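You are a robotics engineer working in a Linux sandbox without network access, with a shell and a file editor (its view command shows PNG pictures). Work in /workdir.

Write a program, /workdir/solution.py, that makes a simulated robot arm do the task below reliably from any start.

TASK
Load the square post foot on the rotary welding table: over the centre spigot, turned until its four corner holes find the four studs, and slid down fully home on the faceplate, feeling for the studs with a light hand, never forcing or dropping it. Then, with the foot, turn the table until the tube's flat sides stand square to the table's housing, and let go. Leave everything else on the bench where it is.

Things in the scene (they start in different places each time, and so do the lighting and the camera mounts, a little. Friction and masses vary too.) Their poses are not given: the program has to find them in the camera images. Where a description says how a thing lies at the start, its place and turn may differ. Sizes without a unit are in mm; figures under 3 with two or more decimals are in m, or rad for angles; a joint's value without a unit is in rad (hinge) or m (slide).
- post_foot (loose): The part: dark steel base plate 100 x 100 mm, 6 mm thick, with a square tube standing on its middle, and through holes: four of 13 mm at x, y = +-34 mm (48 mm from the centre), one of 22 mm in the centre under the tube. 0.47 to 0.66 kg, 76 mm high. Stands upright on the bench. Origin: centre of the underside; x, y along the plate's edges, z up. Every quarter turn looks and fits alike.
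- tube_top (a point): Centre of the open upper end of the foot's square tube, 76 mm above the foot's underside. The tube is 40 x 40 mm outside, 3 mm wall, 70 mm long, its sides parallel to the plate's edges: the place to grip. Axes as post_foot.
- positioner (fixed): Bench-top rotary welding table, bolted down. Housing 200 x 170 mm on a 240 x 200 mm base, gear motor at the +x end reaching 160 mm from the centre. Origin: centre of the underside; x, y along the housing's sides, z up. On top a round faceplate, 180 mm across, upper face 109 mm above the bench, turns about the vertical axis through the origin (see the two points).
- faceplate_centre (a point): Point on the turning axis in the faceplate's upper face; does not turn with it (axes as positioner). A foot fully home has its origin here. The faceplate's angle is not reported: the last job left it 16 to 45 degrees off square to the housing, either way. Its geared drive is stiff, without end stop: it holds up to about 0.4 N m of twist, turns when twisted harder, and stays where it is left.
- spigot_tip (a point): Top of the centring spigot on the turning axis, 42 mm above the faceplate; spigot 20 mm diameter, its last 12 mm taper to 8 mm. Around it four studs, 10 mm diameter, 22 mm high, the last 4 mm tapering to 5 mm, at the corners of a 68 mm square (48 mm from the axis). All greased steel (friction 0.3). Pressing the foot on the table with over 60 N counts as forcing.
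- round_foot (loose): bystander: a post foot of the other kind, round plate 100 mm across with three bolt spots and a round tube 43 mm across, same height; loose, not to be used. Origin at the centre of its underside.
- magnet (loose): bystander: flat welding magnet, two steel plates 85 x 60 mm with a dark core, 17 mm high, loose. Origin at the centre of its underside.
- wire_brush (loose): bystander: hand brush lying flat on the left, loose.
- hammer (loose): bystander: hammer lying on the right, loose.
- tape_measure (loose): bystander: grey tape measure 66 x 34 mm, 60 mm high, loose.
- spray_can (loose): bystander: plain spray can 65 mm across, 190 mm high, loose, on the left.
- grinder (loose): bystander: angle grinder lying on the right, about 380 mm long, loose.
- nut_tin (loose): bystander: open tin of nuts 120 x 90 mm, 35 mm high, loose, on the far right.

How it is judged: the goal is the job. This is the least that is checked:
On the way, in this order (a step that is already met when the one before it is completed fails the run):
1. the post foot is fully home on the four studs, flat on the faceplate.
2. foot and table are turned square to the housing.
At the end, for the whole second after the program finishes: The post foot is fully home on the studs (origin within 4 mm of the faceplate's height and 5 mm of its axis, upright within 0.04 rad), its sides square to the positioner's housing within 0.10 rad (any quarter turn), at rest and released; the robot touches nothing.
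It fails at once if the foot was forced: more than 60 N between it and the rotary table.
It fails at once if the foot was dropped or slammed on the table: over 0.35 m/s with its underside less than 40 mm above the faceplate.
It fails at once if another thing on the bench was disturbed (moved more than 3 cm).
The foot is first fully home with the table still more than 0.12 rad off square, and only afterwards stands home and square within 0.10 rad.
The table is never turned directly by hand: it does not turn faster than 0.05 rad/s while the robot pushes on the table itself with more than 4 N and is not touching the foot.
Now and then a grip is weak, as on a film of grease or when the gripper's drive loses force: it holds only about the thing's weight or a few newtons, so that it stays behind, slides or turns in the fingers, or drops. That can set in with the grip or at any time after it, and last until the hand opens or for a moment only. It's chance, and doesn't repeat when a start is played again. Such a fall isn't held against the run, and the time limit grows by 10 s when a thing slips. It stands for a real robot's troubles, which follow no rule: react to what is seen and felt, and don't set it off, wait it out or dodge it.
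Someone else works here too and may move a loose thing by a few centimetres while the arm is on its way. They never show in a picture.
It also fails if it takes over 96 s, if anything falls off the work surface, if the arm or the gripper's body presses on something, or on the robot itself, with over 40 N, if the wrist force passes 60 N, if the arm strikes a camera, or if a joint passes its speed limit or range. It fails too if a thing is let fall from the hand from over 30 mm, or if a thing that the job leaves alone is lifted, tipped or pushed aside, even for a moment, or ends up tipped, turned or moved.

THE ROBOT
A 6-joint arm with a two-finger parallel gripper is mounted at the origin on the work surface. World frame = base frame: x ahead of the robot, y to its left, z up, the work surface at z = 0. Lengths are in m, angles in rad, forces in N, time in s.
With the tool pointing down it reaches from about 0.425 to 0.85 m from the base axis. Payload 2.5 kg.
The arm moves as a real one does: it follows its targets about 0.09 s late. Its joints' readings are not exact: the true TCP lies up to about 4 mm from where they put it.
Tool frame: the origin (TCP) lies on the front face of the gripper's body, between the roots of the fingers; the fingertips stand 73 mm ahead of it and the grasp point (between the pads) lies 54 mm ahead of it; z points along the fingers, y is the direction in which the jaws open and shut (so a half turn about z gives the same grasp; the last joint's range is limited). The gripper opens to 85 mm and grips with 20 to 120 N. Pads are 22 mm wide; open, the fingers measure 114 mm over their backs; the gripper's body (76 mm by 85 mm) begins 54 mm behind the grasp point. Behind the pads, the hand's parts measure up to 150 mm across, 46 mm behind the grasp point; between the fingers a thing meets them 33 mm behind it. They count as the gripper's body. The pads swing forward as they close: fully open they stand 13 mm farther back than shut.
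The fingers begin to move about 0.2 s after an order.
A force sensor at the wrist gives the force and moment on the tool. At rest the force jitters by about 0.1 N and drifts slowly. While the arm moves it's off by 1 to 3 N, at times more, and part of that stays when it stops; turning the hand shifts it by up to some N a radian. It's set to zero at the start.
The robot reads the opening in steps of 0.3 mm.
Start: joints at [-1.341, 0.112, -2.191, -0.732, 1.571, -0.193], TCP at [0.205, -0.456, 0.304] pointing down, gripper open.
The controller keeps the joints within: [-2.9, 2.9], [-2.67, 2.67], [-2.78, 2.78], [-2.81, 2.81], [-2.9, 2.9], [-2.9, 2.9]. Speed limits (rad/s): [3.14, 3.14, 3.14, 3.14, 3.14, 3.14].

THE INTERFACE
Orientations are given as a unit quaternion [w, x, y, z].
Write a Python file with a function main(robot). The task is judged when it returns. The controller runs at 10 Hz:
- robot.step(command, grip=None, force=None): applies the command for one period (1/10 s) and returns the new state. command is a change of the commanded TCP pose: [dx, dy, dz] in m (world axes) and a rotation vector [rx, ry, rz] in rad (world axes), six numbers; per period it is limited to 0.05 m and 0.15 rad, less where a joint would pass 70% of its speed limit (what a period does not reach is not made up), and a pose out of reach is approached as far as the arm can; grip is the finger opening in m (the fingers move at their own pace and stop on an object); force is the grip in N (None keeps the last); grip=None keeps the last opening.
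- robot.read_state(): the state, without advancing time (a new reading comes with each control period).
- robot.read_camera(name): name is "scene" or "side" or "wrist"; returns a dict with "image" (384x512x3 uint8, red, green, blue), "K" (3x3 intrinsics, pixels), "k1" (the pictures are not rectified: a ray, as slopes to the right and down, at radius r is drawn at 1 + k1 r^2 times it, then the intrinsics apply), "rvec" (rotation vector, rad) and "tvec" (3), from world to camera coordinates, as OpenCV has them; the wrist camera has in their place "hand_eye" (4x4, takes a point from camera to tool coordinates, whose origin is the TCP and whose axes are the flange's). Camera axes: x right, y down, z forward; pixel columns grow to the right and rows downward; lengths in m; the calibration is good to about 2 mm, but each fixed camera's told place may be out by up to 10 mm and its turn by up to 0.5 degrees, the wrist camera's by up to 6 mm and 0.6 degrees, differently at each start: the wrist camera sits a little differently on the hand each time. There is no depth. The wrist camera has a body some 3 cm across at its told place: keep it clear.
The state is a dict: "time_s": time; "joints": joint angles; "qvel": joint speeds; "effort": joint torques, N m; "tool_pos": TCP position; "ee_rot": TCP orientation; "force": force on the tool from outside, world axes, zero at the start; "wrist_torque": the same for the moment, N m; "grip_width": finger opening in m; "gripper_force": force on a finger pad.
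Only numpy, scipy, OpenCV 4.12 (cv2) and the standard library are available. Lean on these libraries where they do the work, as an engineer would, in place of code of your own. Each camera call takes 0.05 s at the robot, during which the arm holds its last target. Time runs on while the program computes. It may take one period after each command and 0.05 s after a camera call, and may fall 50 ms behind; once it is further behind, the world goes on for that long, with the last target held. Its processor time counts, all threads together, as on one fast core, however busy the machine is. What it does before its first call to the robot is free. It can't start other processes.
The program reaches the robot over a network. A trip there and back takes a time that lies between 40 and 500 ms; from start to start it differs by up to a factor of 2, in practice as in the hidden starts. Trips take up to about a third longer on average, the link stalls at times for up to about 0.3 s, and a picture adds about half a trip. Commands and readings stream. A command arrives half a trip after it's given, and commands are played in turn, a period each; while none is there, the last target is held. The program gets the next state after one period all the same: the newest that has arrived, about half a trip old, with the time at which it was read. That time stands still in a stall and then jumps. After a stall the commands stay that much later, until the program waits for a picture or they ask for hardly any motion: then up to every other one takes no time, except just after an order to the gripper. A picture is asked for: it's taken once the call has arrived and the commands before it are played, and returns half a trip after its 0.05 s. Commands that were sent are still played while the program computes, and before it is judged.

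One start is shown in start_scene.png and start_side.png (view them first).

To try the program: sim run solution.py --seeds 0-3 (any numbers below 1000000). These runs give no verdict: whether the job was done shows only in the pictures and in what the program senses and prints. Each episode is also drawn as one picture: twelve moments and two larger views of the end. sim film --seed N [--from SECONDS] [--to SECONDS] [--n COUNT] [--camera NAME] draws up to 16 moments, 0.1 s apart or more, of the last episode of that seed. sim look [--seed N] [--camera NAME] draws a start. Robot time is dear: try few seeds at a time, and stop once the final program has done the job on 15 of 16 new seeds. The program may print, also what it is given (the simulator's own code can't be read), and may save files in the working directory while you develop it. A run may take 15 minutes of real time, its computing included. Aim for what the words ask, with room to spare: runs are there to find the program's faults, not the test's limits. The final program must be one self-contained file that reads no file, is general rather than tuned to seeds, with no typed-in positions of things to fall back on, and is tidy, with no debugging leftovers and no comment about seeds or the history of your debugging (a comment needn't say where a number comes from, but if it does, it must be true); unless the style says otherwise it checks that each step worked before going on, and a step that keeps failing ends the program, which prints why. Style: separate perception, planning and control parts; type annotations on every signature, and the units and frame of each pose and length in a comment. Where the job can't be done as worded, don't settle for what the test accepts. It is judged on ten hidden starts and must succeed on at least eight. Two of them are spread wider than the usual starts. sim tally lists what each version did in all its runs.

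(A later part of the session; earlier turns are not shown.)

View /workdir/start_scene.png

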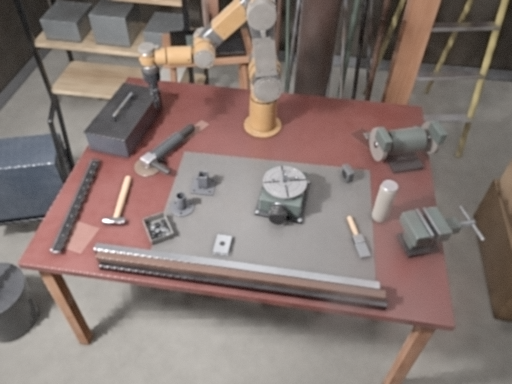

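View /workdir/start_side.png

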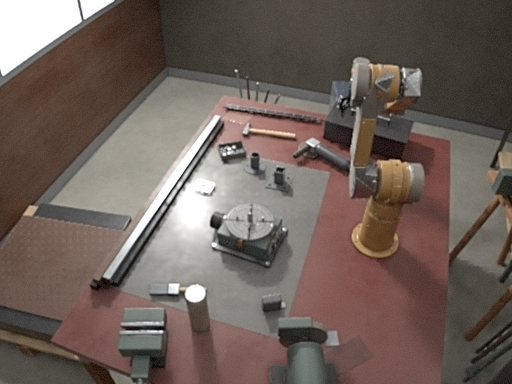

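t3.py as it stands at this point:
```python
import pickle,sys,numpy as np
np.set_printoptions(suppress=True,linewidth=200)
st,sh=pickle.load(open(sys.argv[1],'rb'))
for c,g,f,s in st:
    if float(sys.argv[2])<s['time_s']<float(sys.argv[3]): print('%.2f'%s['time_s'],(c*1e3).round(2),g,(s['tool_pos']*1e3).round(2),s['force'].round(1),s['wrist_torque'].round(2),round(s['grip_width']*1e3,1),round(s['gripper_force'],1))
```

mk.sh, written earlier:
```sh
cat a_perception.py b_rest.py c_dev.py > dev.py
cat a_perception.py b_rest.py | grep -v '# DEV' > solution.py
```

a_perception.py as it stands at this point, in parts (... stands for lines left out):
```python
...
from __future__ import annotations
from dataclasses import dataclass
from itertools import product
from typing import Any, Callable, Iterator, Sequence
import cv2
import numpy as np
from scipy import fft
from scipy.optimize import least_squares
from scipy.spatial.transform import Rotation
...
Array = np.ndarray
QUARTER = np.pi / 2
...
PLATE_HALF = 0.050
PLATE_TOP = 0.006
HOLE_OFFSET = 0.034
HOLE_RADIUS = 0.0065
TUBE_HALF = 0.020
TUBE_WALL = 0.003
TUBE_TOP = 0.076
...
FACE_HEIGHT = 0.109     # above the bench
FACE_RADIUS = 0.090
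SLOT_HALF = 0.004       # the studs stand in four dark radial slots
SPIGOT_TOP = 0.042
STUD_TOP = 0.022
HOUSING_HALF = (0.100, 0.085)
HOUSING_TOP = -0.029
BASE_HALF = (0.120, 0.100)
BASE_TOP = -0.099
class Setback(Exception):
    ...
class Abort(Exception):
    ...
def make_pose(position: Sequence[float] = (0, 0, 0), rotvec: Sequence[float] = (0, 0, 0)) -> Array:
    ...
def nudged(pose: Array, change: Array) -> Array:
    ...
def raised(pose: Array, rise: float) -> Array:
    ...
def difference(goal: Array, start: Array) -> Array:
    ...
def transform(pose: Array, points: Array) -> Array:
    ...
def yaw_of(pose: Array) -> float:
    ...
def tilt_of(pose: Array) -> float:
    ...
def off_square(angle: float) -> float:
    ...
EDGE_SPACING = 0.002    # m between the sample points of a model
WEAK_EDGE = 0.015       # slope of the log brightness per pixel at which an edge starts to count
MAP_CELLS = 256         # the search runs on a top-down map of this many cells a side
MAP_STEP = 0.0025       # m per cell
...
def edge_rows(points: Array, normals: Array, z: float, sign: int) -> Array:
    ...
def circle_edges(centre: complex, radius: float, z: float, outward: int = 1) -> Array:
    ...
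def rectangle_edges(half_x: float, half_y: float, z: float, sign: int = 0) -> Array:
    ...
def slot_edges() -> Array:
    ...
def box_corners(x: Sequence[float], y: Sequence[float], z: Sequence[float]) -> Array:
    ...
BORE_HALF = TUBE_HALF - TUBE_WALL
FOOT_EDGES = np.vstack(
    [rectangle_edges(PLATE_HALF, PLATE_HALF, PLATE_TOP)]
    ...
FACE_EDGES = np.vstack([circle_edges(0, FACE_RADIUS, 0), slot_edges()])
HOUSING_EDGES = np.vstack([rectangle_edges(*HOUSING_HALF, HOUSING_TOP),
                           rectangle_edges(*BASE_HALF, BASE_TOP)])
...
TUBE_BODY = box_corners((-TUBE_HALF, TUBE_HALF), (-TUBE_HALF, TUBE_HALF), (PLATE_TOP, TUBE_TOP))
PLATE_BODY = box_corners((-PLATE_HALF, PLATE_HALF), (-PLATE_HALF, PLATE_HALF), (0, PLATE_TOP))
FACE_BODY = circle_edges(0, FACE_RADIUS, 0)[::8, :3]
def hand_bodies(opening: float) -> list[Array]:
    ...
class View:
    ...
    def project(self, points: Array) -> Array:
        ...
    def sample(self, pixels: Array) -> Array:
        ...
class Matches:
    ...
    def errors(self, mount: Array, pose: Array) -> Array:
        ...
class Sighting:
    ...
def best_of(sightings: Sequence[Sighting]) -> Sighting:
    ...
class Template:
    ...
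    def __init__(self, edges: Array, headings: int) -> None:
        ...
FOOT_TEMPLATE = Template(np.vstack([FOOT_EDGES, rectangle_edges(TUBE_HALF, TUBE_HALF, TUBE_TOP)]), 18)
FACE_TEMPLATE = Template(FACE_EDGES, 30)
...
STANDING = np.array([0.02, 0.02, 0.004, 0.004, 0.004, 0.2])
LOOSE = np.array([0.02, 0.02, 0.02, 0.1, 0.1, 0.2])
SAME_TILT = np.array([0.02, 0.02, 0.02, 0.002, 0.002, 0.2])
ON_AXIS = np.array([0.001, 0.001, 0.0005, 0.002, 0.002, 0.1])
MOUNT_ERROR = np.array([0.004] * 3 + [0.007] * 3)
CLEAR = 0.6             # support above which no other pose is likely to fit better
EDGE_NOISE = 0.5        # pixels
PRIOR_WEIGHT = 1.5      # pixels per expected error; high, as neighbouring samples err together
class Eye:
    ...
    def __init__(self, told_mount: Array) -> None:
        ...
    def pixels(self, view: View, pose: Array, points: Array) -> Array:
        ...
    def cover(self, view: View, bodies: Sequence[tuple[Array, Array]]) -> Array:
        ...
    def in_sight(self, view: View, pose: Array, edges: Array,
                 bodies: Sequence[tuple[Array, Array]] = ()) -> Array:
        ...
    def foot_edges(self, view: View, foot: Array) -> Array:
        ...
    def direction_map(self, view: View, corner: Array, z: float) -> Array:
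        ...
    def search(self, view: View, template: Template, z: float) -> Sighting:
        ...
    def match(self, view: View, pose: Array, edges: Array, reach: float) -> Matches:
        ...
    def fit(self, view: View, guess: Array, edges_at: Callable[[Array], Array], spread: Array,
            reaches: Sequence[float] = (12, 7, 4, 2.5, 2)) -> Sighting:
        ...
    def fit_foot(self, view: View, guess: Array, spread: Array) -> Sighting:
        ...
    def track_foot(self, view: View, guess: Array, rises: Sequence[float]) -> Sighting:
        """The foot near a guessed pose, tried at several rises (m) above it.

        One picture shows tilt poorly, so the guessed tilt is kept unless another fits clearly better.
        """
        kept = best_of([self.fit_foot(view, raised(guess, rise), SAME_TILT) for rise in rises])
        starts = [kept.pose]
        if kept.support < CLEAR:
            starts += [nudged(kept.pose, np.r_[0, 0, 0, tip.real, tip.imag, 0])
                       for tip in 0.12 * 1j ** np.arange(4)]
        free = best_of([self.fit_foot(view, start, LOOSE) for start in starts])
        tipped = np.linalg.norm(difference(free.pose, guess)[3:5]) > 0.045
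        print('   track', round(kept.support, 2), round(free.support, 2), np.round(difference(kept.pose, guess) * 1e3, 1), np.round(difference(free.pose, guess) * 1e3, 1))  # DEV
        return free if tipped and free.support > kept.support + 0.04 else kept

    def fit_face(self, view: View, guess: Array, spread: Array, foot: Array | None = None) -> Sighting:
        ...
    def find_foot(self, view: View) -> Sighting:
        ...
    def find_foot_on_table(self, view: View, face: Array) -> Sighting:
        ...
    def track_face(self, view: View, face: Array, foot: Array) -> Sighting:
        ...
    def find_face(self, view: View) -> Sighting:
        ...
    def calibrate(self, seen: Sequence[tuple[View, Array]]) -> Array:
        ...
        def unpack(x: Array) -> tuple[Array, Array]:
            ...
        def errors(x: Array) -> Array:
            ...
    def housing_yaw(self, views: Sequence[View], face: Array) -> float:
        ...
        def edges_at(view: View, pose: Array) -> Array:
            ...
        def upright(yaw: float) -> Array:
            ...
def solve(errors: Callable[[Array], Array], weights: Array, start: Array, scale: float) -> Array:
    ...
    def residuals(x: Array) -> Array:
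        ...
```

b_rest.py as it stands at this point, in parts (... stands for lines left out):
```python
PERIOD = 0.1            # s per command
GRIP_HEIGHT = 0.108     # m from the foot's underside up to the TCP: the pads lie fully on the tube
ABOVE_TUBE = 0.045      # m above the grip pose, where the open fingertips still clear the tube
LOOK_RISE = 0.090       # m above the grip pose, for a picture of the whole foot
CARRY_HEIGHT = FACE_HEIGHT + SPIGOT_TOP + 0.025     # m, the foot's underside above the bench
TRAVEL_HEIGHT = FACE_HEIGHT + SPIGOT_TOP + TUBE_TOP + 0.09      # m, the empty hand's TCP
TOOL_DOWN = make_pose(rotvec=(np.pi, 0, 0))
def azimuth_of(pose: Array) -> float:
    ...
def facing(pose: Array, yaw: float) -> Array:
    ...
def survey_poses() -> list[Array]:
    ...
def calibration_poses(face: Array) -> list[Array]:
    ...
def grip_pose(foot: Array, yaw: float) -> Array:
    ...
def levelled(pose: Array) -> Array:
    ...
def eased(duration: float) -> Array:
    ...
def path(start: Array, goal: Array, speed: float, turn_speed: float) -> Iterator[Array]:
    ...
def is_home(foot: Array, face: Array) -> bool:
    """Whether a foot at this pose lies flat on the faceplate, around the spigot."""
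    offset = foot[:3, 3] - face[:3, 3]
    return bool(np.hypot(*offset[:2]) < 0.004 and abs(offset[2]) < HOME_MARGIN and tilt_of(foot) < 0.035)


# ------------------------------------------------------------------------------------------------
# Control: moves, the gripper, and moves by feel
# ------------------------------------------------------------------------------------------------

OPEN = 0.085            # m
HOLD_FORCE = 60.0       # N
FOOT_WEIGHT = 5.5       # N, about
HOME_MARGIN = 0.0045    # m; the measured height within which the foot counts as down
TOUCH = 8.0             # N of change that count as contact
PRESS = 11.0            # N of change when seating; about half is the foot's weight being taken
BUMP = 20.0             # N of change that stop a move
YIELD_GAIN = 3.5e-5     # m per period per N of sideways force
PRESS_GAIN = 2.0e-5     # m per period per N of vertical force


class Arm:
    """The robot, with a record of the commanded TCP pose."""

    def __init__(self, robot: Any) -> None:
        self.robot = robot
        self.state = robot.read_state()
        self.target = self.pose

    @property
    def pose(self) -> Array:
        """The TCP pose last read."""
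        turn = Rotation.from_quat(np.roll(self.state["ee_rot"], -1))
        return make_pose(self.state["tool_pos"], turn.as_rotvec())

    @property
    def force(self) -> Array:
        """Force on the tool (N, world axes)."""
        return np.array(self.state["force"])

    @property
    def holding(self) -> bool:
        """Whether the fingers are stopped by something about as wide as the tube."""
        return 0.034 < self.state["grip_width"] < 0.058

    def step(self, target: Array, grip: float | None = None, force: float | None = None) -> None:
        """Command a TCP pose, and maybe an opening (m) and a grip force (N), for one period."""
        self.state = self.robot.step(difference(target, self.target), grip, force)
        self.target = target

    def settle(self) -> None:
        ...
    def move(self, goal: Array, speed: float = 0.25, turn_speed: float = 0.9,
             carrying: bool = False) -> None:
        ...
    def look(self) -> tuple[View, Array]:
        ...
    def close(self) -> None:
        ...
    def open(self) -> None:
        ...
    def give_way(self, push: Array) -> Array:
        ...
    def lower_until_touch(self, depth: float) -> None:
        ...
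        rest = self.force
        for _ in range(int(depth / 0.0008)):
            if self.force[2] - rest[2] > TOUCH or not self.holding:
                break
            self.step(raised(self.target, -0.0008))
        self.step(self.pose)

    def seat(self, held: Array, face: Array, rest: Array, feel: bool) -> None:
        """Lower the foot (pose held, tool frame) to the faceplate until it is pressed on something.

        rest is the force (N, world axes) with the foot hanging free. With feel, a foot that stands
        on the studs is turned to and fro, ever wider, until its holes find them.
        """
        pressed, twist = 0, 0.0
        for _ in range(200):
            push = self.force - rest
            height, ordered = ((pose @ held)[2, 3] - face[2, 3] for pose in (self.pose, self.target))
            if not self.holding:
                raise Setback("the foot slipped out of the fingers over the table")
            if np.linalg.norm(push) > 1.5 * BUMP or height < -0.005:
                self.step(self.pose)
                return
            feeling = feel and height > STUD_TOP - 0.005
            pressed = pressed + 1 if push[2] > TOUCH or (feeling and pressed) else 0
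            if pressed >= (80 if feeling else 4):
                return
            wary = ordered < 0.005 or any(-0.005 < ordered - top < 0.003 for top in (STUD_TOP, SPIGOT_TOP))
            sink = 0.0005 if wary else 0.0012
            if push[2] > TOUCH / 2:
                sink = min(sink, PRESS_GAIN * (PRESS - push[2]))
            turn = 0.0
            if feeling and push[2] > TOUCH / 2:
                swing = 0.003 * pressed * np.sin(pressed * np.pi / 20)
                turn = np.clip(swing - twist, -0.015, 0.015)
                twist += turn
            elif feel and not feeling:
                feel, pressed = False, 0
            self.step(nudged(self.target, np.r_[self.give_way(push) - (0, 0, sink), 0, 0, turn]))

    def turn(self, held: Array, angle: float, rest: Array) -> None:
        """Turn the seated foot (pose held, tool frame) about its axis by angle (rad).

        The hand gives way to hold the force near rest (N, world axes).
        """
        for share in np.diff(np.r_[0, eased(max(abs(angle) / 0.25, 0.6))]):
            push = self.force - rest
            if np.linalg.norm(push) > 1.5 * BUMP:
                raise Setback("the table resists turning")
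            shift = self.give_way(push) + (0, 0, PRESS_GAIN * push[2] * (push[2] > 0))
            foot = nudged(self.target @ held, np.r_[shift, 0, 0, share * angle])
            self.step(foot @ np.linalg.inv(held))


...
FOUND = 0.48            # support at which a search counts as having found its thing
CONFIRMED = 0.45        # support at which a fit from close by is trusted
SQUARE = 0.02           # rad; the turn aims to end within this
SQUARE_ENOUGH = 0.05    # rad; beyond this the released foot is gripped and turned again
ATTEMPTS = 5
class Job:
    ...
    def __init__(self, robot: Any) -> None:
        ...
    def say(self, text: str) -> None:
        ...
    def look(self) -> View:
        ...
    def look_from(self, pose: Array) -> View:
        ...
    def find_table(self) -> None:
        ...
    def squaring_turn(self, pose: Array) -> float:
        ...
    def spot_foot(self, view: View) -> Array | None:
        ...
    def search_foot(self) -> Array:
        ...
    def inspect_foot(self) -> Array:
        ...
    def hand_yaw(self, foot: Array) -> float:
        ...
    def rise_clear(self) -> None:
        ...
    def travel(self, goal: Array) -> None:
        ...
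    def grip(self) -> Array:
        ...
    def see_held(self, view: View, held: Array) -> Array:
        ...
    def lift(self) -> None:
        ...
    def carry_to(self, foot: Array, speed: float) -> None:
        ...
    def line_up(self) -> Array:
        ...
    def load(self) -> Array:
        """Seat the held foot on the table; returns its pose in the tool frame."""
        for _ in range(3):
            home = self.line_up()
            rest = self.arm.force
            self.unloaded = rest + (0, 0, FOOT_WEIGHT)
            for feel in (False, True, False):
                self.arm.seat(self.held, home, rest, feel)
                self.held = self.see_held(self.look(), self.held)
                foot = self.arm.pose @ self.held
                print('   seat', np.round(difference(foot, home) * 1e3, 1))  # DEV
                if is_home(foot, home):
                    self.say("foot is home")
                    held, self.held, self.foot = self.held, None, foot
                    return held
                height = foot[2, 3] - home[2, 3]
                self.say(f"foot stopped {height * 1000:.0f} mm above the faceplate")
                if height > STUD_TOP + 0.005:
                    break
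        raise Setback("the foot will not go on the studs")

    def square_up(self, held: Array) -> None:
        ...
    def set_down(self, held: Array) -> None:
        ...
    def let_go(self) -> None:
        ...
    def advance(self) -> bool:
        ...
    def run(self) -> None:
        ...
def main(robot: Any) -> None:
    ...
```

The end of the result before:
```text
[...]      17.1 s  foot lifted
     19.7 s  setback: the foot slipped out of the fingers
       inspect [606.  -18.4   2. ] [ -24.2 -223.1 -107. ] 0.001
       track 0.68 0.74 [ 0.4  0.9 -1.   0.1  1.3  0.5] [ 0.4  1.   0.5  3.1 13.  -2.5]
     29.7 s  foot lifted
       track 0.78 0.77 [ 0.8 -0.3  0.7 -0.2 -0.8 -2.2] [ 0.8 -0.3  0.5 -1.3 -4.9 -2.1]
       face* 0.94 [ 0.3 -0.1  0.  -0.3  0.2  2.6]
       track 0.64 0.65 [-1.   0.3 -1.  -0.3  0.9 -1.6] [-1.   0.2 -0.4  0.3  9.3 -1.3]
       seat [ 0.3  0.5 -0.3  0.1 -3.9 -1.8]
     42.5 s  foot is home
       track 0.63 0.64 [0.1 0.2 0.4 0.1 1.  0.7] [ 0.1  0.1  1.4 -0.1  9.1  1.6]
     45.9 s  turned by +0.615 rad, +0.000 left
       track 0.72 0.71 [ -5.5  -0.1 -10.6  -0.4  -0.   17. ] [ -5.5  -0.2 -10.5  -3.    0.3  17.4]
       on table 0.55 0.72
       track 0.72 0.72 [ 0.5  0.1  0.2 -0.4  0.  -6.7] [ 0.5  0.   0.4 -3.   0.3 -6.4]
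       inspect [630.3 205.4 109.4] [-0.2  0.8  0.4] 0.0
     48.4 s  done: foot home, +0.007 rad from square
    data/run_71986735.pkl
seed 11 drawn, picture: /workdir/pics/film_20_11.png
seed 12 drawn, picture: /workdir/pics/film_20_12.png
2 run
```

```bash
cd /workdir; python3 t3.py data/run_73164378.pkl 25 37
```

```text
25.08 [-0.19  0.07 -0.03  0.    0.    0.  ] None [535.52 124.95 246.86] [-10.9   2.8   8.6] [0.9  2.87 0.04] 39.4 62.6
25.18 [-0.33  0.1   0.06  0.    0.    0.  ] None [534.95 124.73 245.11] [-1.9  3.4 -5.6] [1.07 0.53 0.  ] 39.4 61.3
25.28 [-0.05  0.08 -1.2   0.    0.    0.  ] None [534.7  124.73 244.83] [-2.3  3.4 -5.1] [0.99 0.66 0.02] 39.4 61.3
25.38 [-0.06  0.08 -1.2   0.    0.    0.  ] None [534.65 124.75 244.85] [-2.3  3.2 -5.2] [0.97 0.67 0.01] 39.4 61.3
25.47 [-0.05  0.08 -1.2   0.    0.    0.  ] None [534.67 124.83 244.63] [-5.1  3.4 -2.1] [1.04 1.36 0.03] 39.4 61.5
25.58 [-0.14  0.1  -1.2   0.    0.    0.  ] None [534.61 124.86 243.25] [-4.5  3.7 -2.7] [1.05 1.24 0.02] 39.4 61.5
25.68 [-0.12  0.11 -1.2   0.    0.    0.  ] None [534.58 124.92 242.05] [-4.5  3.5 -2.8] [1.02 1.18 0.03] 39.4 61.5
25.78 [-0.12  0.1  -0.5   0.    0.    0.  ] None [534.52 124.95 240.91] [-4.   3.  -2.8] [0.96 1.08 0.03] 39.4 61.5
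25.88 [-0.1   0.09 -0.5   0.    0.    0.  ] None [534.46 124.95 239.81] [-3.3  3.1 -3.2] [0.94 0.92 0.02] 39.4 61.5
25.98 [-0.08  0.08 -0.5   0.    0.    0.  ] None [534.42 124.97 239.34] [-3.4  2.9 -3.2] [0.88 0.91 0.  ] 39.4 61.5
26.07 [-0.08  0.08 -0.5   0.    0.    0.  ] None [534.41 125.   239.04] [-4.8  2.8 -1. ] [0.83 1.26 0.03] 39.4 61.5
26.18 [-0.13  0.08 -0.13  0.    0.    0.  ] None [534.42 125.08 238.93] [-7.9  1.9  2.6] [0.75 1.91 0.05] 39.4 62.0
26.27 [-0.22  0.07 -0.06  0.    0.    0.  ] None [534.43 125.14 238.87] [-10.1   1.5   5.7] [0.67 2.46 0.07] 39.4 62.5
26.27 [-0.3   0.06  0.    0.    0.    0.  ] None [534.43 125.14 238.87] [-10.1   1.5   5.7] [0.67 2.46 0.07] 39.4 62.5
26.48 [-0.3   0.06  0.    0.    0.    0.  ] None [534.34 125.19 238.87] [-9.1  1.2  5.8] [0.67 2.29 0.06] 39.4 62.5
26.57 [0. 0. 0. 0. 0. 0.] None [534.31 125.19 238.87] [-8.5  1.3  5.7] [0.66 2.19 0.08] 39.4 62.5
26.68 [0. 0. 0. 0. 0. 0.] None [534.24 125.19 238.87] [-7.2  1.2  5.7] [0.65 1.94 0.08] 39.4 62.4
27.09 [-0.18  0.05 -0.    0.   -0.    0.47] None [534.19 125.19 238.87] [-6.7  1.2  5.5] [0.65 1.78 0.06] 39.4 62.4
27.18 [-0.18  0.05 -0.   -0.    0.    1.38] None [534.19 125.19 238.87] [-6.3  1.3  5.6] [0.66 1.75 0.08] 39.4 62.4
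27.29 [-0.17  0.05  0.   -0.   -0.    2.23] None [534.14 125.18 238.87] [-5.7  1.4  5.6] [0.66 1.61 0.05] 39.4 62.4
27.39 [-0.15  0.05 -0.    0.   -0.    2.97] None [534.1  125.17 238.87] [-5.   1.4  5.4] [0.67 1.47 0.02] 39.4 62.4
27.48 [-0.12  0.05 -0.   -0.    0.    3.55] None [534.08 125.21 238.88] [-4.   1.3  5.2] [ 0.64  1.28 -0.07] 39.4 62.4
27.57 [-0.09  0.04 -0.01 -0.    0.    3.96] None [534.06 125.23 238.89] [-3.4  1.1  5. ] [ 0.67  1.15 -0.09] 39.4 62.4
27.69 [-0.07  0.03 -0.01  0.    0.    4.15] None [533.96 125.27 238.91] [-0.5  1.4  3.9] [ 0.73  0.49 -0.11] 39.4 62.3
27.78 [-0.    0.01 -0.03 -0.   -0.    4.11] None [533.83 125.29 238.96] [2.1 1.6 2.8] [ 0.72 -0.1  -0.13] 39.4 62.2
27.89 [ 0.02  0.02 -0.05 -0.   -0.    3.84] None [533.64 125.27 239.  ] [2.7 1.  3.1] [ 0.62 -0.32 -0.11] 39.4 62.2
27.93 [ 0.02  0.02 -0.05  0.    0.    3.33] None [533.58 125.26 239.  ] [3.2 0.9 3.4] [ 0.59 -0.32 -0.14] 39.4 62.2
27.93 [ 0.04  0.02 -0.04  0.    0.    2.59] None [533.58 125.26 239.  ] [3.2 0.9 3.4] [ 0.59 -0.32 -0.14] 39.4 62.2
28.18 [ 0.04  0.02 -0.04  0.   -0.    1.64] None [533.41 125.31 238.98] [3.4 0.2 6. ] [ 0.46 -0.39 -0.16] 39.4 62.3
28.27 [ 0.04  0.01  0.01 -0.   -0.    0.51] None [533.41 125.32 238.98] [3.3 0.1 6.1] [ 0.46 -0.37 -0.14] 39.4 62.4
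28.38 [ 0.03  0.01  0.01  0.   -0.   -0.77] None [533.4  125.34 238.97] [3.1 0.1 6. ] [ 0.45 -0.32 -0.17] 39.4 62.4
28.49 [ 0.03  0.01  0.01  0.    0.   -2.16] None [533.39 125.36 238.98] [3.1 0.1 6.2] [ 0.45 -0.34 -0.15] 39.4 62.4
28.59 [ 0.03  0.01  0.01 -0.   -0.   -3.61] None [533.39 125.37 238.98] [3.  0.  6.2] [ 0.42 -0.3  -0.16] 39.4 62.4
28.69 [ 0.02  0.01  0.01  0.   -0.   -5.06] None [533.39 125.36 238.98] [2.9 0.1 6.3] [ 0.42 -0.28 -0.13] 39.4 62.4
28.77 [ 0.02  0.01  0.01  0.    0.   -6.47] None [533.37 125.36 238.97] [ 2.4 -0.2  6.7] [ 0.4  -0.16 -0.03] 39.4 62.6
28.89 [ 0.    0.    0.02  0.   -0.   -7.77] None [533.32 125.33 238.95] [ 0.9 -0.7  8. ] [0.31 0.19 0.16] 39.4 62.8
28.99 [ 0.    0.    0.05 -0.    0.   -8.92] None [533.25 125.29 238.91] [-0.3 -1.3  9.5] [0.26 0.5  0.22] 39.4 62.9
29.09 [ 0.    0.    0.08 -0.   -0.   -9.86] None [533.21 125.25 238.87] [-1.4 -1.8 10.2] [0.22 0.72 0.26] 39.4 63.1
29.15 [ -0.    -0.     0.09   0.    -0.   -10.54] None [533.19 125.24 238.85] [-1.3 -1.7 10.3] [0.21 0.71 0.27] 39.4 63.1
29.27 [  0.     0.     0.09  -0.     0.   -10.93] None [533.18 125.26 238.81] [-1.2 -1.4  9.9] [0.24 0.57 0.23] 39.4 63.1
29.38 [  0.     0.     0.09  -0.    -0.   -11.  ] None [533.16 125.24 238.77] [ 0.5 -1.1  8.6] [0.24 0.24 0.21] 39.4 62.9
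29.49 [  0.     0.     0.06  -0.    -0.   -10.71] None [533.06 125.22 238.73] [ 1.4 -0.9  7.4] [0.2  0.06 0.18] 39.4 62.8
29.58 [  0.     0.     0.04   0.    -0.   -10.07] None [532.97 125.2  238.64] [ 1.2 -1.1  6.8] [0.17 0.08 0.17] 39.4 62.7
29.69 [ 0.    0.    0.02  0.   -0.   -9.07] None [532.85 125.17 238.5 ] [ 1.3 -1.   5.8] [0.16 0.   0.15] 39.4 62.6
29.79 [ 0.    0.    0.01 -0.    0.   -7.72] None [532.75 125.2  238.27] [ 2.6 -0.5  3.8] [ 0.24 -0.31  0.04] 39.4 62.4
29.89 [ 0.01  0.   -0.04  0.   -0.   -6.04] None [532.44 125.34 237.76] [ 5.   0.9 -1.1] [ 0.52 -1.13 -0.2 ] 39.4 61.7
29.99 [ 0.09  0.03 -0.13  0.   -0.   -4.07] None [532.28 125.5  237.52] [ 5.1  1.1 -2. ] [ 0.56 -1.17 -0.12] 39.4 61.6
30.09 [ 0.1   0.04 -0.5   0.    0.    0.  ] None [532.24 125.56 237.48] [ 5.2  1.1 -2.5] [ 0.49 -1.2  -0.04] 39.4 61.6
30.19 [ 0.1   0.04 -0.5   0.    0.    0.  ] None [532.21 125.6  237.46] [ 5.6  1.2 -2.8] [ 0.49 -1.21 -0.01] 39.4 61.5
30.28 [ 0.12  0.04 -0.5   0.    0.    0.  ] None [532.21 125.62 237.44] [ 5.1  0.9 -2.4] [ 0.47 -1.16 -0.03] 39.4 61.5
30.39 [ 0.1   0.03 -0.5   0.    0.    0.  ] None [532.27 125.66 236.99] [ 4.7  0.8 -1.2] [ 0.5  -1.09 -0.08] 39.4 61.5
30.49 [ 0.09  0.03 -0.14  0.    0.   15.  ] None [532.42 125.69 236.49] [ 3.3  0.6 -0. ] [ 0.49 -0.71 -0.16] 39.4 61.8
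30.57 [ 0.04  0.02 -0.11  0.   -0.   11.52] None [532.64 125.73 236.04] [3.1 0.3 0.6] [ 0.46 -0.62 -0.17] 39.4 61.9
30.69 [ 0.03  0.01 -0.1  -0.    0.   13.09] None [532.93 125.82 235.81] [3.3 0.9 1.6] [ 0.53 -0.69 -0.46] 39.4 61.9
30.77 [ 0.04  0.02 -0.08 -0.   -0.   15.  ] None [533.02 125.86 235.76] [2.  0.3 3.1] [ 0.46 -0.36 -0.4 ] 39.4 62.1
30.89 [ 0.    0.   -0.05 -0.   -0.   15.  ] None [533.14 125.91 235.69] [1.  0.3 4.3] [ 0.43 -0.12 -0.4 ] 39.4 62.2
30.97 [ 0.    0.   -0.03 -0.    0.   15.  ] None [533.21 125.93 235.63] [0.5 0.1 4.9] [ 0.38  0.01 -0.42] 39.4 62.3
31.09 [ 0.    0.   -0.01  0.   -0.   15.  ] None [533.28 125.95 235.56] [0.1 0.3 5.4] [ 0.34  0.11 -0.39] 39.4 62.3
31.19 [ 0.  0. -0. -0. -0. 15.] None [533.3  125.95 235.54] [0.1 0.3 5.5] [ 0.34  0.13 -0.39] 39.4 62.3
31.28 [ 0.  0. -0.  0.  0. 15.] None [533.31 125.95 235.54] [-0.   0.   5.4] [ 0.33  0.14 -0.41] 39.4 62.3
31.38 [ 0.  0. -0. -0.  0. 15.] None [533.32 125.94 235.54] [0.3 0.2 5.5] [ 0.32  0.15 -0.4 ] 39.4 62.3
31.49 [ 0.  0. -0. -0.  0. 15.] None [533.32 125.94 235.54] [ 0.  -0.1  5.4] [ 0.31  0.13 -0.4 ] 39.4 62.3
31.58 [ 0.  0. -0. -0.  0. 15.] None [533.33 125.94 235.54] [-0.2 -0.2  5.3] [ 0.31  0.12 -0.41] 39.4 62.3
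31.69 [ 0.    0.   -0.01 -0.    0.   15.  ] None [533.34 125.92 235.54] [0.1 0.  5.4] [ 0.3   0.13 -0.41] 39.4 62.3
31.79 [ 0.  0. -0. -0.  0. 15.] None [533.34 125.92 235.54] [ 0.1 -0.2  5.4] [ 0.29  0.13 -0.41] 39.4 62.3
31.87 [ 0.  0. -0. -0. -0. 15.] None [533.35 125.92 235.53] [ 0.6 -0.1  5.2] [ 0.28  0.1  -0.39] 39.4 62.2
31.99 [ 0.    0.   -0.01 -0.   -0.   15.  ] None [533.36 125.91 235.54] [ 0.4 -0.3  5.3] [ 0.28  0.11 -0.39] 39.4 62.2
32.09 [ 0.    0.   -0.01  0.   -0.    6.51] None [533.36 125.91 235.53] [ 0.2 -0.3  5.4] [ 0.27  0.14 -0.39] 39.4 62.2
32.19 [ 0.    0.   -0.    0.   -0.   -2.75] None [533.37 125.91 235.53] [ 0.2 -0.5  5. ] [ 0.26  0.09 -0.36] 39.4 62.2
32.28 [ 0.    0.   -0.01  0.   -0.   -6.69] None [533.38 125.91 235.51] [ 0.4 -0.3  4.9] [ 0.27  0.05 -0.36] 39.4 62.3
32.38 [  0.     0.    -0.01  -0.     0.   -10.61] None [533.39 125.92 235.5 ] [ 0.4 -0.3  5.2] [ 0.27  0.09 -0.37] 39.4 62.3
32.49 [  0.     0.    -0.01   0.     0.   -14.39] None [533.33 125.93 235.27] [2.4 0.1 2.3] [ 0.28 -0.45 -0.24] 39.4 62.1
32.58 [  0.     0.    -0.07  -0.     0.   -15.  ] None [533.13 125.9  234.76] [ 4.8 -0.2 -3.2] [ 0.28 -1.06 -0.22] 39.4 61.6
32.68 [ 0.08  0.01 -0.5   0.    0.    0.  ] None [532.85 125.91 234.21] [ 3.7  0.1 -3.8] [ 0.23 -0.8  -0.14] 39.4 61.5
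32.68 [ 0.05  0.01 -0.5   0.    0.    0.  ] None [532.85 125.91 234.21] [ 3.7  0.1 -3.8] [ 0.23 -0.8  -0.14] 39.4 61.5
32.89 [ 0.05  0.01 -0.5   0.    0.    0.  ] None [532.64 125.86 233.59] [ 1.7 -0.2 -4.7] [ 0.14 -0.31 -0.01] 39.4 61.5
32.99 [ 0.   0.  -0.5  0.   0.   0. ] None [532.71 125.88 233.39] [ 0.4 -0.6 -4.9] [ 0.03 -0.04  0.01] 39.4 61.4
33.09 [ 0.   0.  -1.2  0.   0.   0. ] None [532.91 125.89 233.12] [ 0.2 -0.7 -5.2] [0.01 0.02 0.  ] 39.4 61.4
33.19 [ 0.   0.  -1.2  0.   0.   0. ] None [533.19 125.95 232.99] [ 0.2 -0.9 -5.2] [0.02 0.01 0.01] 39.4 61.4
33.29 [ 0.   0.  -1.2  0.   0.   0. ] None [533.58 126.02 232.69] [ 0.3 -0.4 -4.9] [0.04 0.   0.  ] 39.4 61.4
33.39 [ 0.   0.  -1.2  0.   0.   0. ] None [533.53 126.01 231.43] [ 0.  -0.4 -5.1] [0.03 0.01 0.01] 39.4 61.4
33.49 [ 0.   0.  -1.2  0.   0.   0. ] None [533.44 125.99 230.09] [ 0.4 -0.6 -5.1] [0.02 0.03 0.  ] 39.4 61.4
33.58 [ 0.   0.  -1.2  0.   0.   0. ] None [533.49 126.01 229.08] [ 0.3 -0.7 -5. ] [ 0.03 -0.    0.01] 39.4 61.4
33.68 [ 0.   0.  -1.2  0.   0.   0. ] None [533.49 126.05 227.9 ] [ 0.4 -0.6 -5.1] [0.02 0.02 0.02] 39.4 61.4
33.79 [ 0.   0.  -1.2  0.   0.   0. ] None [533.5  126.04 226.61] [ 0.4 -0.8 -5.3] [0.02 0.02 0.01] 39.4 61.4
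33.89 [ 0.   0.  -1.2  0.   0.   0. ] None [533.5  126.05 225.42] [ 0.4 -0.7 -5.2] [0.02 0.02 0.01] 39.4 61.4
33.99 [ 0.   0.  -1.2  0.   0.   0. ] None [533.5  126.06 224.23] [ 0.4 -0.6 -4.9] [0.03 0.02 0.02] 39.4 61.3
34.09 [ 0.   0.  -0.5  0.   0.   0. ] None [533.5  126.05 223.03] [ 0.4 -0.8 -5.1] [0.01 0.02 0.01] 39.4 61.4
34.19 [ 0.   0.  -0.5  0.   0.   0. ] None [533.5  126.05 221.83] [ 0.3 -0.7 -4.8] [0.02 0.02 0.01] 39.4 61.4
34.29 [ 0.   0.  -0.5  0.   0.   0. ] None [533.41 126.04 220.81] [ 0.2 -1.  -5.1] [0.02 0.03 0.01] 39.4 61.4
34.39 [ 0.   0.  -0.5  0.   0.   0. ] None [533.51 126.05 220.48] [ 0.3 -0.9 -5. ] [0.02 0.01 0.01] 39.4 61.3
34.48 [ 0.   0.  -0.5  0.   0.   0. ] None [533.54 126.05 220.14] [ 0.3 -0.8 -4.9] [0.02 0.01 0.01] 39.4 61.4
34.58 [ 0.   0.  -0.5  0.   0.   0. ] None [533.5  126.05 219.55] [ 0.4 -1.  -5.1] [0.03 0.02 0.01] 39.4 61.3
34.67 [ 0.   0.  -0.5  0.   0.   0. ] None [533.5  126.05 219.12] [ 0.4 -0.8 -5.2] [0.02 0.01 0.01] 39.4 61.4
34.79 [ 0.   0.  -0.5  0.   0.   0. ] None [533.49 126.05 218.48] [ 0.5 -0.8 -5.1] [0.02 0.03 0.02] 39.4 61.4
34.87 [ 0.   0.  -0.5  0.   0.   0. ] None [533.49 126.05 218.1 ] [ 0.5 -0.9 -5.1] [0.02 0.03 0.02] 39.4 61.3
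34.99 [ 0.   0.  -0.5  0.   0.   0. ] None [533.49 126.05 217.47] [ 0.3 -0.6 -4.9] [0.   0.02 0.01] 39.4 61.3
35.09 [ 0.   0.  -0.5  0.   0.   0. ] None [533.68 126.09 217.29] [-0.2 -1.1 -2.8] [0.07 0.19 0.06] 39.4 61.6
35.17 [ 0.   0.  -0.5  0.   0.   0. ] None [533.85 126.13 217.24] [-1.2 -1.3 -1. ] [0.15 0.38 0.09] 39.4 61.8
35.29 [ 0.    0.   -0.13  0.    0.    0.  ] None [534.12 126.19 217.18] [-3.9 -2.   4.7] [0.2  1.15 0.16] 39.4 62.5
35.39 [-0.08 -0.03 -0.02  0.    0.    0.  ] None [534.19 126.19 217.14] [-9.2 -3.6 12.4] [0.21 2.47 0.2 ] 39.4 63.3
35.49 [-0.27 -0.08  0.14  0.    0.    0.  ] None [534.2  126.2  217.12] [-11.8  -4.1  15.5] [0.2  3.1  0.22] 39.4 63.7
35.58 [-0.36 -0.1   0.2   0.    0.    0.  ] None [534.19 126.2  217.13] [-11.8  -4.   15.4] [0.18 3.09 0.2 ] 39.4 63.7
35.69 [0. 0. 0. 0. 0. 0.] None [534.16 126.2  217.13] [-10.2  -3.8  15.1] [0.21 2.8  0.19] 39.4 63.7
35.79 [0. 0. 0. 0. 0. 0.] None [534.11 126.2  217.14] [-7.8 -3.1 14.4] [0.26 2.32 0.19] 39.4 63.6
35.89 [0. 0. 0. 0. 0. 0.] None [534.09 126.2  217.15] [-6.9 -3.  14.2] [0.26 2.15 0.17] 39.4 63.5
35.99 [0. 0. 0. 0. 0. 0.] None [534.09 126.2  217.15] [-6.9 -3.1 14.2] [0.25 2.14 0.19] 39.4 63.5
36.07 [0. 0. 0. 0. 0. 0.] None [534.09 126.2  217.15] [-7.  -3.  14.2] [0.25 2.15 0.18] 39.4 63.5
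36.19 [0. 0. 0. 0. 0. 0.] None [534.09 126.2  217.15] [-7.  -3.  14.2] [0.25 2.15 0.17] 39.4 63.5
36.28 [0. 0. 0. 0. 0. 0.] None [534.09 126.2  217.15] [-7. -3. 14.] [0.24 2.16 0.17] 39.4 63.5
36.39 [0. 0. 0. 0. 0. 0.] None [534.09 126.2  217.15] [-6.7 -3.  14.1] [0.25 2.15 0.17] 39.4 63.5
36.49 [0. 0. 0. 0. 0. 0.] None [534.09 126.2  217.15] [-6.9 -3.  14.1] [0.26 2.14 0.19] 39.4 63.5
```

```bash
cd /workdir; python3 - <<'E'
def between(a,b,new):
    global s
    i=s.index(a);j=s.index(b,i);s=s[:i]+new+s[j:]
s=open('a_perception.py').read()
s=s.replace("        return free if tipped and free.support > kept.support + 0.04 else kept","        pose = free.pose if tipped and free.support > kept.support + 0.04 else kept.pose\n        return Sighting(pose, kept.support if tipped and pose is kept.pose else max(kept.support, free.support))")
s=s.replace("""        pose = free.pose if tipped and free.support > kept.support + 0.04 else kept.pose
        return Sighting(pose, kept.support if tipped and pose is kept.pose else max(kept.support, free.support))""","""        if tipped and free.support > kept.support + 0.04:
            return free
        return Sighting(kept.pose, max(kept.support, free.support))""")
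open('a_perception.py','w').write(s)
s=open('b_rest.py').read()
between("    def seat(self","    def turn(self",'''    def press(self, push: Array, sink: float, turn: float) -> None:
        """One period of sinking (m) and turning (rad), held back by the push on the tool (N)."""
        if not self.holding:
            raise Setback("the foot slipped out of the fingers over the table")
        if push[2] > TOUCH / 2:
            sink = min(sink, PRESS_GAIN * (PRESS - push[2]))
        change = np.r_[self.give_way(push) - (0, 0, sink), 0, 0, turn]
        self.step(nudged(self.target, change) if self.fresh else self.target)

    def seat(self, held: Array, face: Array, rest: Array, rest_twist: float) -> None:
        """Lower the foot (pose held, tool frame) to the faceplate until it is pressed on something.

        rest (N, world axes) and rest_twist (N m) are the readings with the foot hanging free.
        The hand gives way sideways and in twist, so that the tapers guide the foot.
        """
        pressed = 0
        for _ in range(150):
            push, twist = self.force - rest, self.twist - rest_twist
            height, ordered = ((pose @ held)[2, 3] - face[2, 3] for pose in (self.pose, self.target))
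            if np.linalg.norm(push) > 1.5 * BUMP or height < -0.005:
                self.step(self.pose)
                return
            pressed = pressed + 1 if push[2] > TOUCH else 0
            if pressed >= (4 if height < HOME_MARGIN else 15):
                return
            near_tip = any(-0.005 < ordered - top < 0.003 for top in (STUD_TOP, SPIGOT_TOP))
            sink = 0.0005 if near_tip or ordered < 0.006 else 0.001
            self.press(push, sink, TWIST_GAIN * (twist - np.clip(twist, -0.08, 0.08)))

    def feel_for_studs(self, rest: Array) -> None:
        """Turn a foot that stands on the studs to and fro, ever wider, until it starts to sink.

        rest is the force (N, world axes) with the foot hanging free.
        """
        start = self.pose[2, 3]
        for turn in np.diff(0.003 * np.arange(80) * np.sin(np.arange(80) * np.pi / 20)):
            push = self.force - rest
            if self.pose[2, 3] < start - 0.0012 or np.linalg.norm(push) > 1.5 * BUMP:
                return
            self.press(push, 0.0005, turn)

''')
s=s.replace('''    @property
    def holding''','''    @property
    def twist(self) -> float:
        """Moment on the tool about the vertical (N m)."""
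        return float(self.state["wrist_torque"][2])

    @property
    def holding''')
s=s.replace("""        self.state = self.robot.step(difference(target, self.target), grip, force)
        self.target = target""","""        state = self.robot.step(difference(target, self.target), grip, force)
        self.fresh = state["time_s"] > self.state["time_s"]
        self.state, self.target = state, target""")
s=s.replace("""        self.target = self.pose

""","""        self.target = self.pose
        self.fresh = True       # False while the link stalls and the readings stand still

""",1)
s=s.replace("PRESS_GAIN =","TWIST_GAIN = 0.012      # rad per period per N m\nPRESS_GAIN =",1)
s=s.replace("""            rest = self.arm.force
            self.unloaded""","""            rest, rest_twist = self.arm.force, self.arm.twist
            self.unloaded""")
s=s.replace("""            for feel in (False, True, False):
                self.arm.seat(self.held, home, rest, feel)
""","""            height = SPIGOT_TOP
            for _ in range(3):
                if abs(height - STUD_TOP) < 0.005:
                    self.arm.feel_for_studs(rest)
                self.arm.seat(self.held, home, rest, rest_twist)
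""")
open('b_rest.py','w').write(s)
E
sh mk.sh
cat dev.py > inj1.py; cat >> inj1.py <<'E'
_lu=Job.line_up
def lu(self):
    h=_lu(self)
    if not hasattr(self,'x'):
        self.x=1; self.arm.move(nudged(self.arm.target,np.array([.003,-.002,0,0,0,.14])),.03); self.arm.settle()
    return h
Job.line_up=lu
E
cat dev.py > inj2.py; cat >> inj2.py <<'E'
# lose the foot while it hovers over the spigot, turned off the studs; later lose the grip during the turn
_lu=Job.line_up
def lu(self):
    h=_lu(self)
    if not hasattr(self,'x'):
        a=self.arm; self.x=1; a.move(nudged(a.target,np.array([0,0,0,0,0,.25])),.03); a.step(a.target,.046)
        for i in range(3): a.step(a.target)
        a.step(a.target,0.)
    return h
Job.line_up=lu
_t=Arm.turn
def t(self,held,angle,rest):
    if not hasattr(self,'x'):
        self.x=1; self.step(self.target,.05)
    _t(self,held,angle,rest)
Arm.turn=t
E
sim run inj1.py --seeds 13 | grep -v '^       foot'; sim run inj2.py --seeds 14| grep -v '^       foot'
```

```text
seed 13: ran (43.87 s, 2.01 s of it while the program computed)
  peaks (forces smoothed over 0.04 s; joint_speed as a share of its limit): {'wrist_N': 18.28, 'joint_speed': 0.49}; upsets: ['post_foot was moved 32 mm at 10.2 s']
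  printed:
       face 0.3 0.25
       face 0.89 0.9
       face 0.88 0.94
       face 0.88 0.95
       calib [ 1.1 -3.7 -0.5  0.3 -4.2  5.5] [-0.  -3.9 -0.4] 0.21
       housing 2.985 0.82 [2.979 2.983 2.975] [0.64, 0.45, 0.66]
      9.2 s  table at [0.596 0.119], -0.35 rad from square
       inspect [ 461.1 -120.1    2.1] [-135.1 -238.7 -106.9] 0.004
       track 0.7 0.77 [ 1.1  0.1  0.5 -1.5  0.1  2.1] [ 1.1 -0.   0.1 -6.8 -1.9  5.1]
     16.2 s  foot lifted
       track 0.73 0.76 [ 0.1  0.2 -0.4  0.8 -0.7 -4.8] [ 0.1  0.3 -0.9  5.1 -7.1 -8.1]
       face* 0.93 [-0.   0.2  0.2 -0.1 -0.1 -0.1]
       track 0.68 0.68 [-0.2  0.1 -0.1  0.2 -0.  -9.8] [-0.2  0.1 -0.1  1.4 -0.6 -9.7]
       seat [  0.   -0.6  22.7  -2.5  -2.6 130.1]
     27.9 s  foot stopped 23 mm above the faceplate
       track 0.67 0.7 [-0.8 -0.1 -0.9  0.8  0.6 11. ] [-0.8  0.1 -0.8  4.8  3.5 10.4]
       seat [ 0.7  0.5 -0.   0.6 -3.8 14.5]
     37.2 s  foot is home
       track 0.75 0.76 [ 0.3  0.1  0.3  1.3 -0.   1.7] [0.3 0.2 0.3 4.3 0.4 0.7]
     39.6 s  turned by -0.369 rad, -0.001 left
       track 0.73 0.71 [ -4.3   0.4 -11.4  -0.1  -0.3  16.2] [ -4.3   0.4 -11.8  -0.5  -4.2  15.9]
       on table 0.58 0.73
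       track 0.74 0.71 [ 0.1 -0.2 -1.  -0.3 -0.2  2.9] [ 0.1 -0.2 -1.3 -3.4 -2.3  3. ]
       inspect [596.5 119.3 108.5] [ 0.2  0.4 -0.6] 0.003
     42.1 s  done: foot home, -0.004 rad from square
    data/run_74196641.pkl
seed 13 drawn, picture: /workdir/pics/film_21_13.png
1 run
seed 14: ran (68.23 s, 5.33 s of it while the program computed)
  peaks (forces smoothed over 0.04 s; joint_speed as a share of its limit): {'wrist_N': 20.77, 'joint_speed': 0.45}
  printed:
       face 0.34 0.23
       face 0.85 0.92
       face 0.84 0.94
       face 0.88 0.95
       calib [ 2.2 -2.6 -2.2 -6.   2.1  1.7] [-0.  -1.6 -1. ] 0.22
       housing 0.262 0.79 [0.255 0.259 0.256] [0.54, 0.53, 0.56]
      9.3 s  table at [0.505 0.092], +0.64 rad from square
       inspect [ 550.  -208.6    1.3] [  44.5 -300.8 -107.7] 0.001
       track 0.73 0.72 [ 0.7 -0.1  0.4 -0.  -0.3 -0.9] [ 0.7 -0.1  0.2 -0.5 -1.7 -0.6]
     16.3 s  foot lifted
       track 0.61 0.71 [ 0.4  0.2 -0.3  0.6 -0.9  7.9] [  0.8   0.2  -0.8   0.9 -14.2  -0.6]
       face* 0.94 [-0.1  0.   0.3  0.  -0.1  2. ]
       track 0.7 0.71 [ -1.4   0.2 -26.7   0.5  -0.3 -11.5] [ -1.4   0.3 -26.8   2.8  -1.6 -11.9]
       seat [  0.6   0.6  21.3  -0.5  -8.9 238.3]
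     24.7 s  foot stopped 21 mm above the faceplate
       track 0.75 0.78 [-0.1  0.1 -0.2  0.4 -0.1  3.1] [-0.1  0.2  0.1  4.1  0.3  3. ]
       seat [-0.2  0.7 -0.8  0.1 -6.3  8.5]
     36.7 s  foot is home
       track 0.21 0.24 [ -0.2   1.  -20.7  -0.1  -0.  -18.9] [ -0.2   0.4 -21.2 145.2 -48.2 -34.3]
     39.9 s  setback: the foot is not seen in the fingers
       track 0.56 0.6 [-2.3 -0.7 -5.2  0.6  0.7 19.3] [ -2.7  -1.  -11.6   5.2 -38.3  27.4]
       on table 0.6 0.6
       track 0.21 0.25 [ 2.5  0.9  3.1 -0.1 -0.3  2.4] [  4.1   0.2   5.1  76.5 -12.5  20.7]
       inspect [508.2  92.5 115.1] [2.8 0.3 5.8] 0.001
       track 0.76 0.77 [  1.6  -1.5  -0.1   1.5  -0.6 -66. ] [  1.6  -1.4  -0.3   5.3  -3.3 -66.2]
       on table 0.45 0.77
       track 0.76 0.77 [-2.9  0.1 -5.9  1.3 -0.7  1.9] [-2.8  0.3 -6.1  4.6 -4.2  1.6]
       track 0.74 0.76 [ 0.3 -2.1  0.2  1.3 -0.5 19.8] [ 0.3 -1.8  0.1  5.7 -2.8 19.8]
       on table 0.44 0.76
       track 0.76 0.76 [ 0.1 -0.1  0.3  1.1 -0.5 -1.3] [ 0.2  0.1  0.2  3.8 -2.7 -1.5]
       track 0.66 0.71 [-0.1  0.3  0.1  0.7 -0.8 -3.4] [ 0.1  0.4 -0.2  8.2 -7.6 -4. ]
     48.5 s  foot lifted
       track 0.64 0.7 [ 0.5 -0.5  0.6  0.6 -0.9  3.7] [  0.6  -0.4  -0.1  -0.5 -13.8   0. ]
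       face* 0.94 [ 0.000e+00 -2.000e-01  2.000e-01 -4.000e-01  1.000e-01  2.074e+02]
       track 0.73 0.76 [-1.   0.4 -1.1  0.8  0.3 -2.5] [-1.1  0.5 -0.9  7.   1.  -4. ]
       seat [ 0.9  0.6 -0.4  1.  -7.  -2.1]
     61.1 s  foot is home
       track 0.68 0.71 [ 0.3  0.1  0.3  0.5 -0.6  0.1] [ 0.3  0.2  0.1  5.7 -2.1 -0.7]
     64.2 s  turned by +0.435 rad, +0.001 left
       track 0.51 0.53 [ 0.5 -1.5 -0.4  0.9  0.6 -4.7] [ 0.3 -1.3 -1.   9.   0.9 -5. ]
       on table 0.58 0.53
       track 0.72 0.72 [ 0.8 -0.4 -0.1  0.1 -0.1 -2.6] [ 0.8 -0.4 -0.2  1.  -0.5 -2.6]
       inspect [505.5  92.  109.4] [ 0.1 -0.  -0. ] 0.003
     66.4 s  done: foot home, +0.003 rad from square
    data/run_72286280.pkl
seed 14 drawn, picture: /workdir/pics/film_22_14.png
1 run
```

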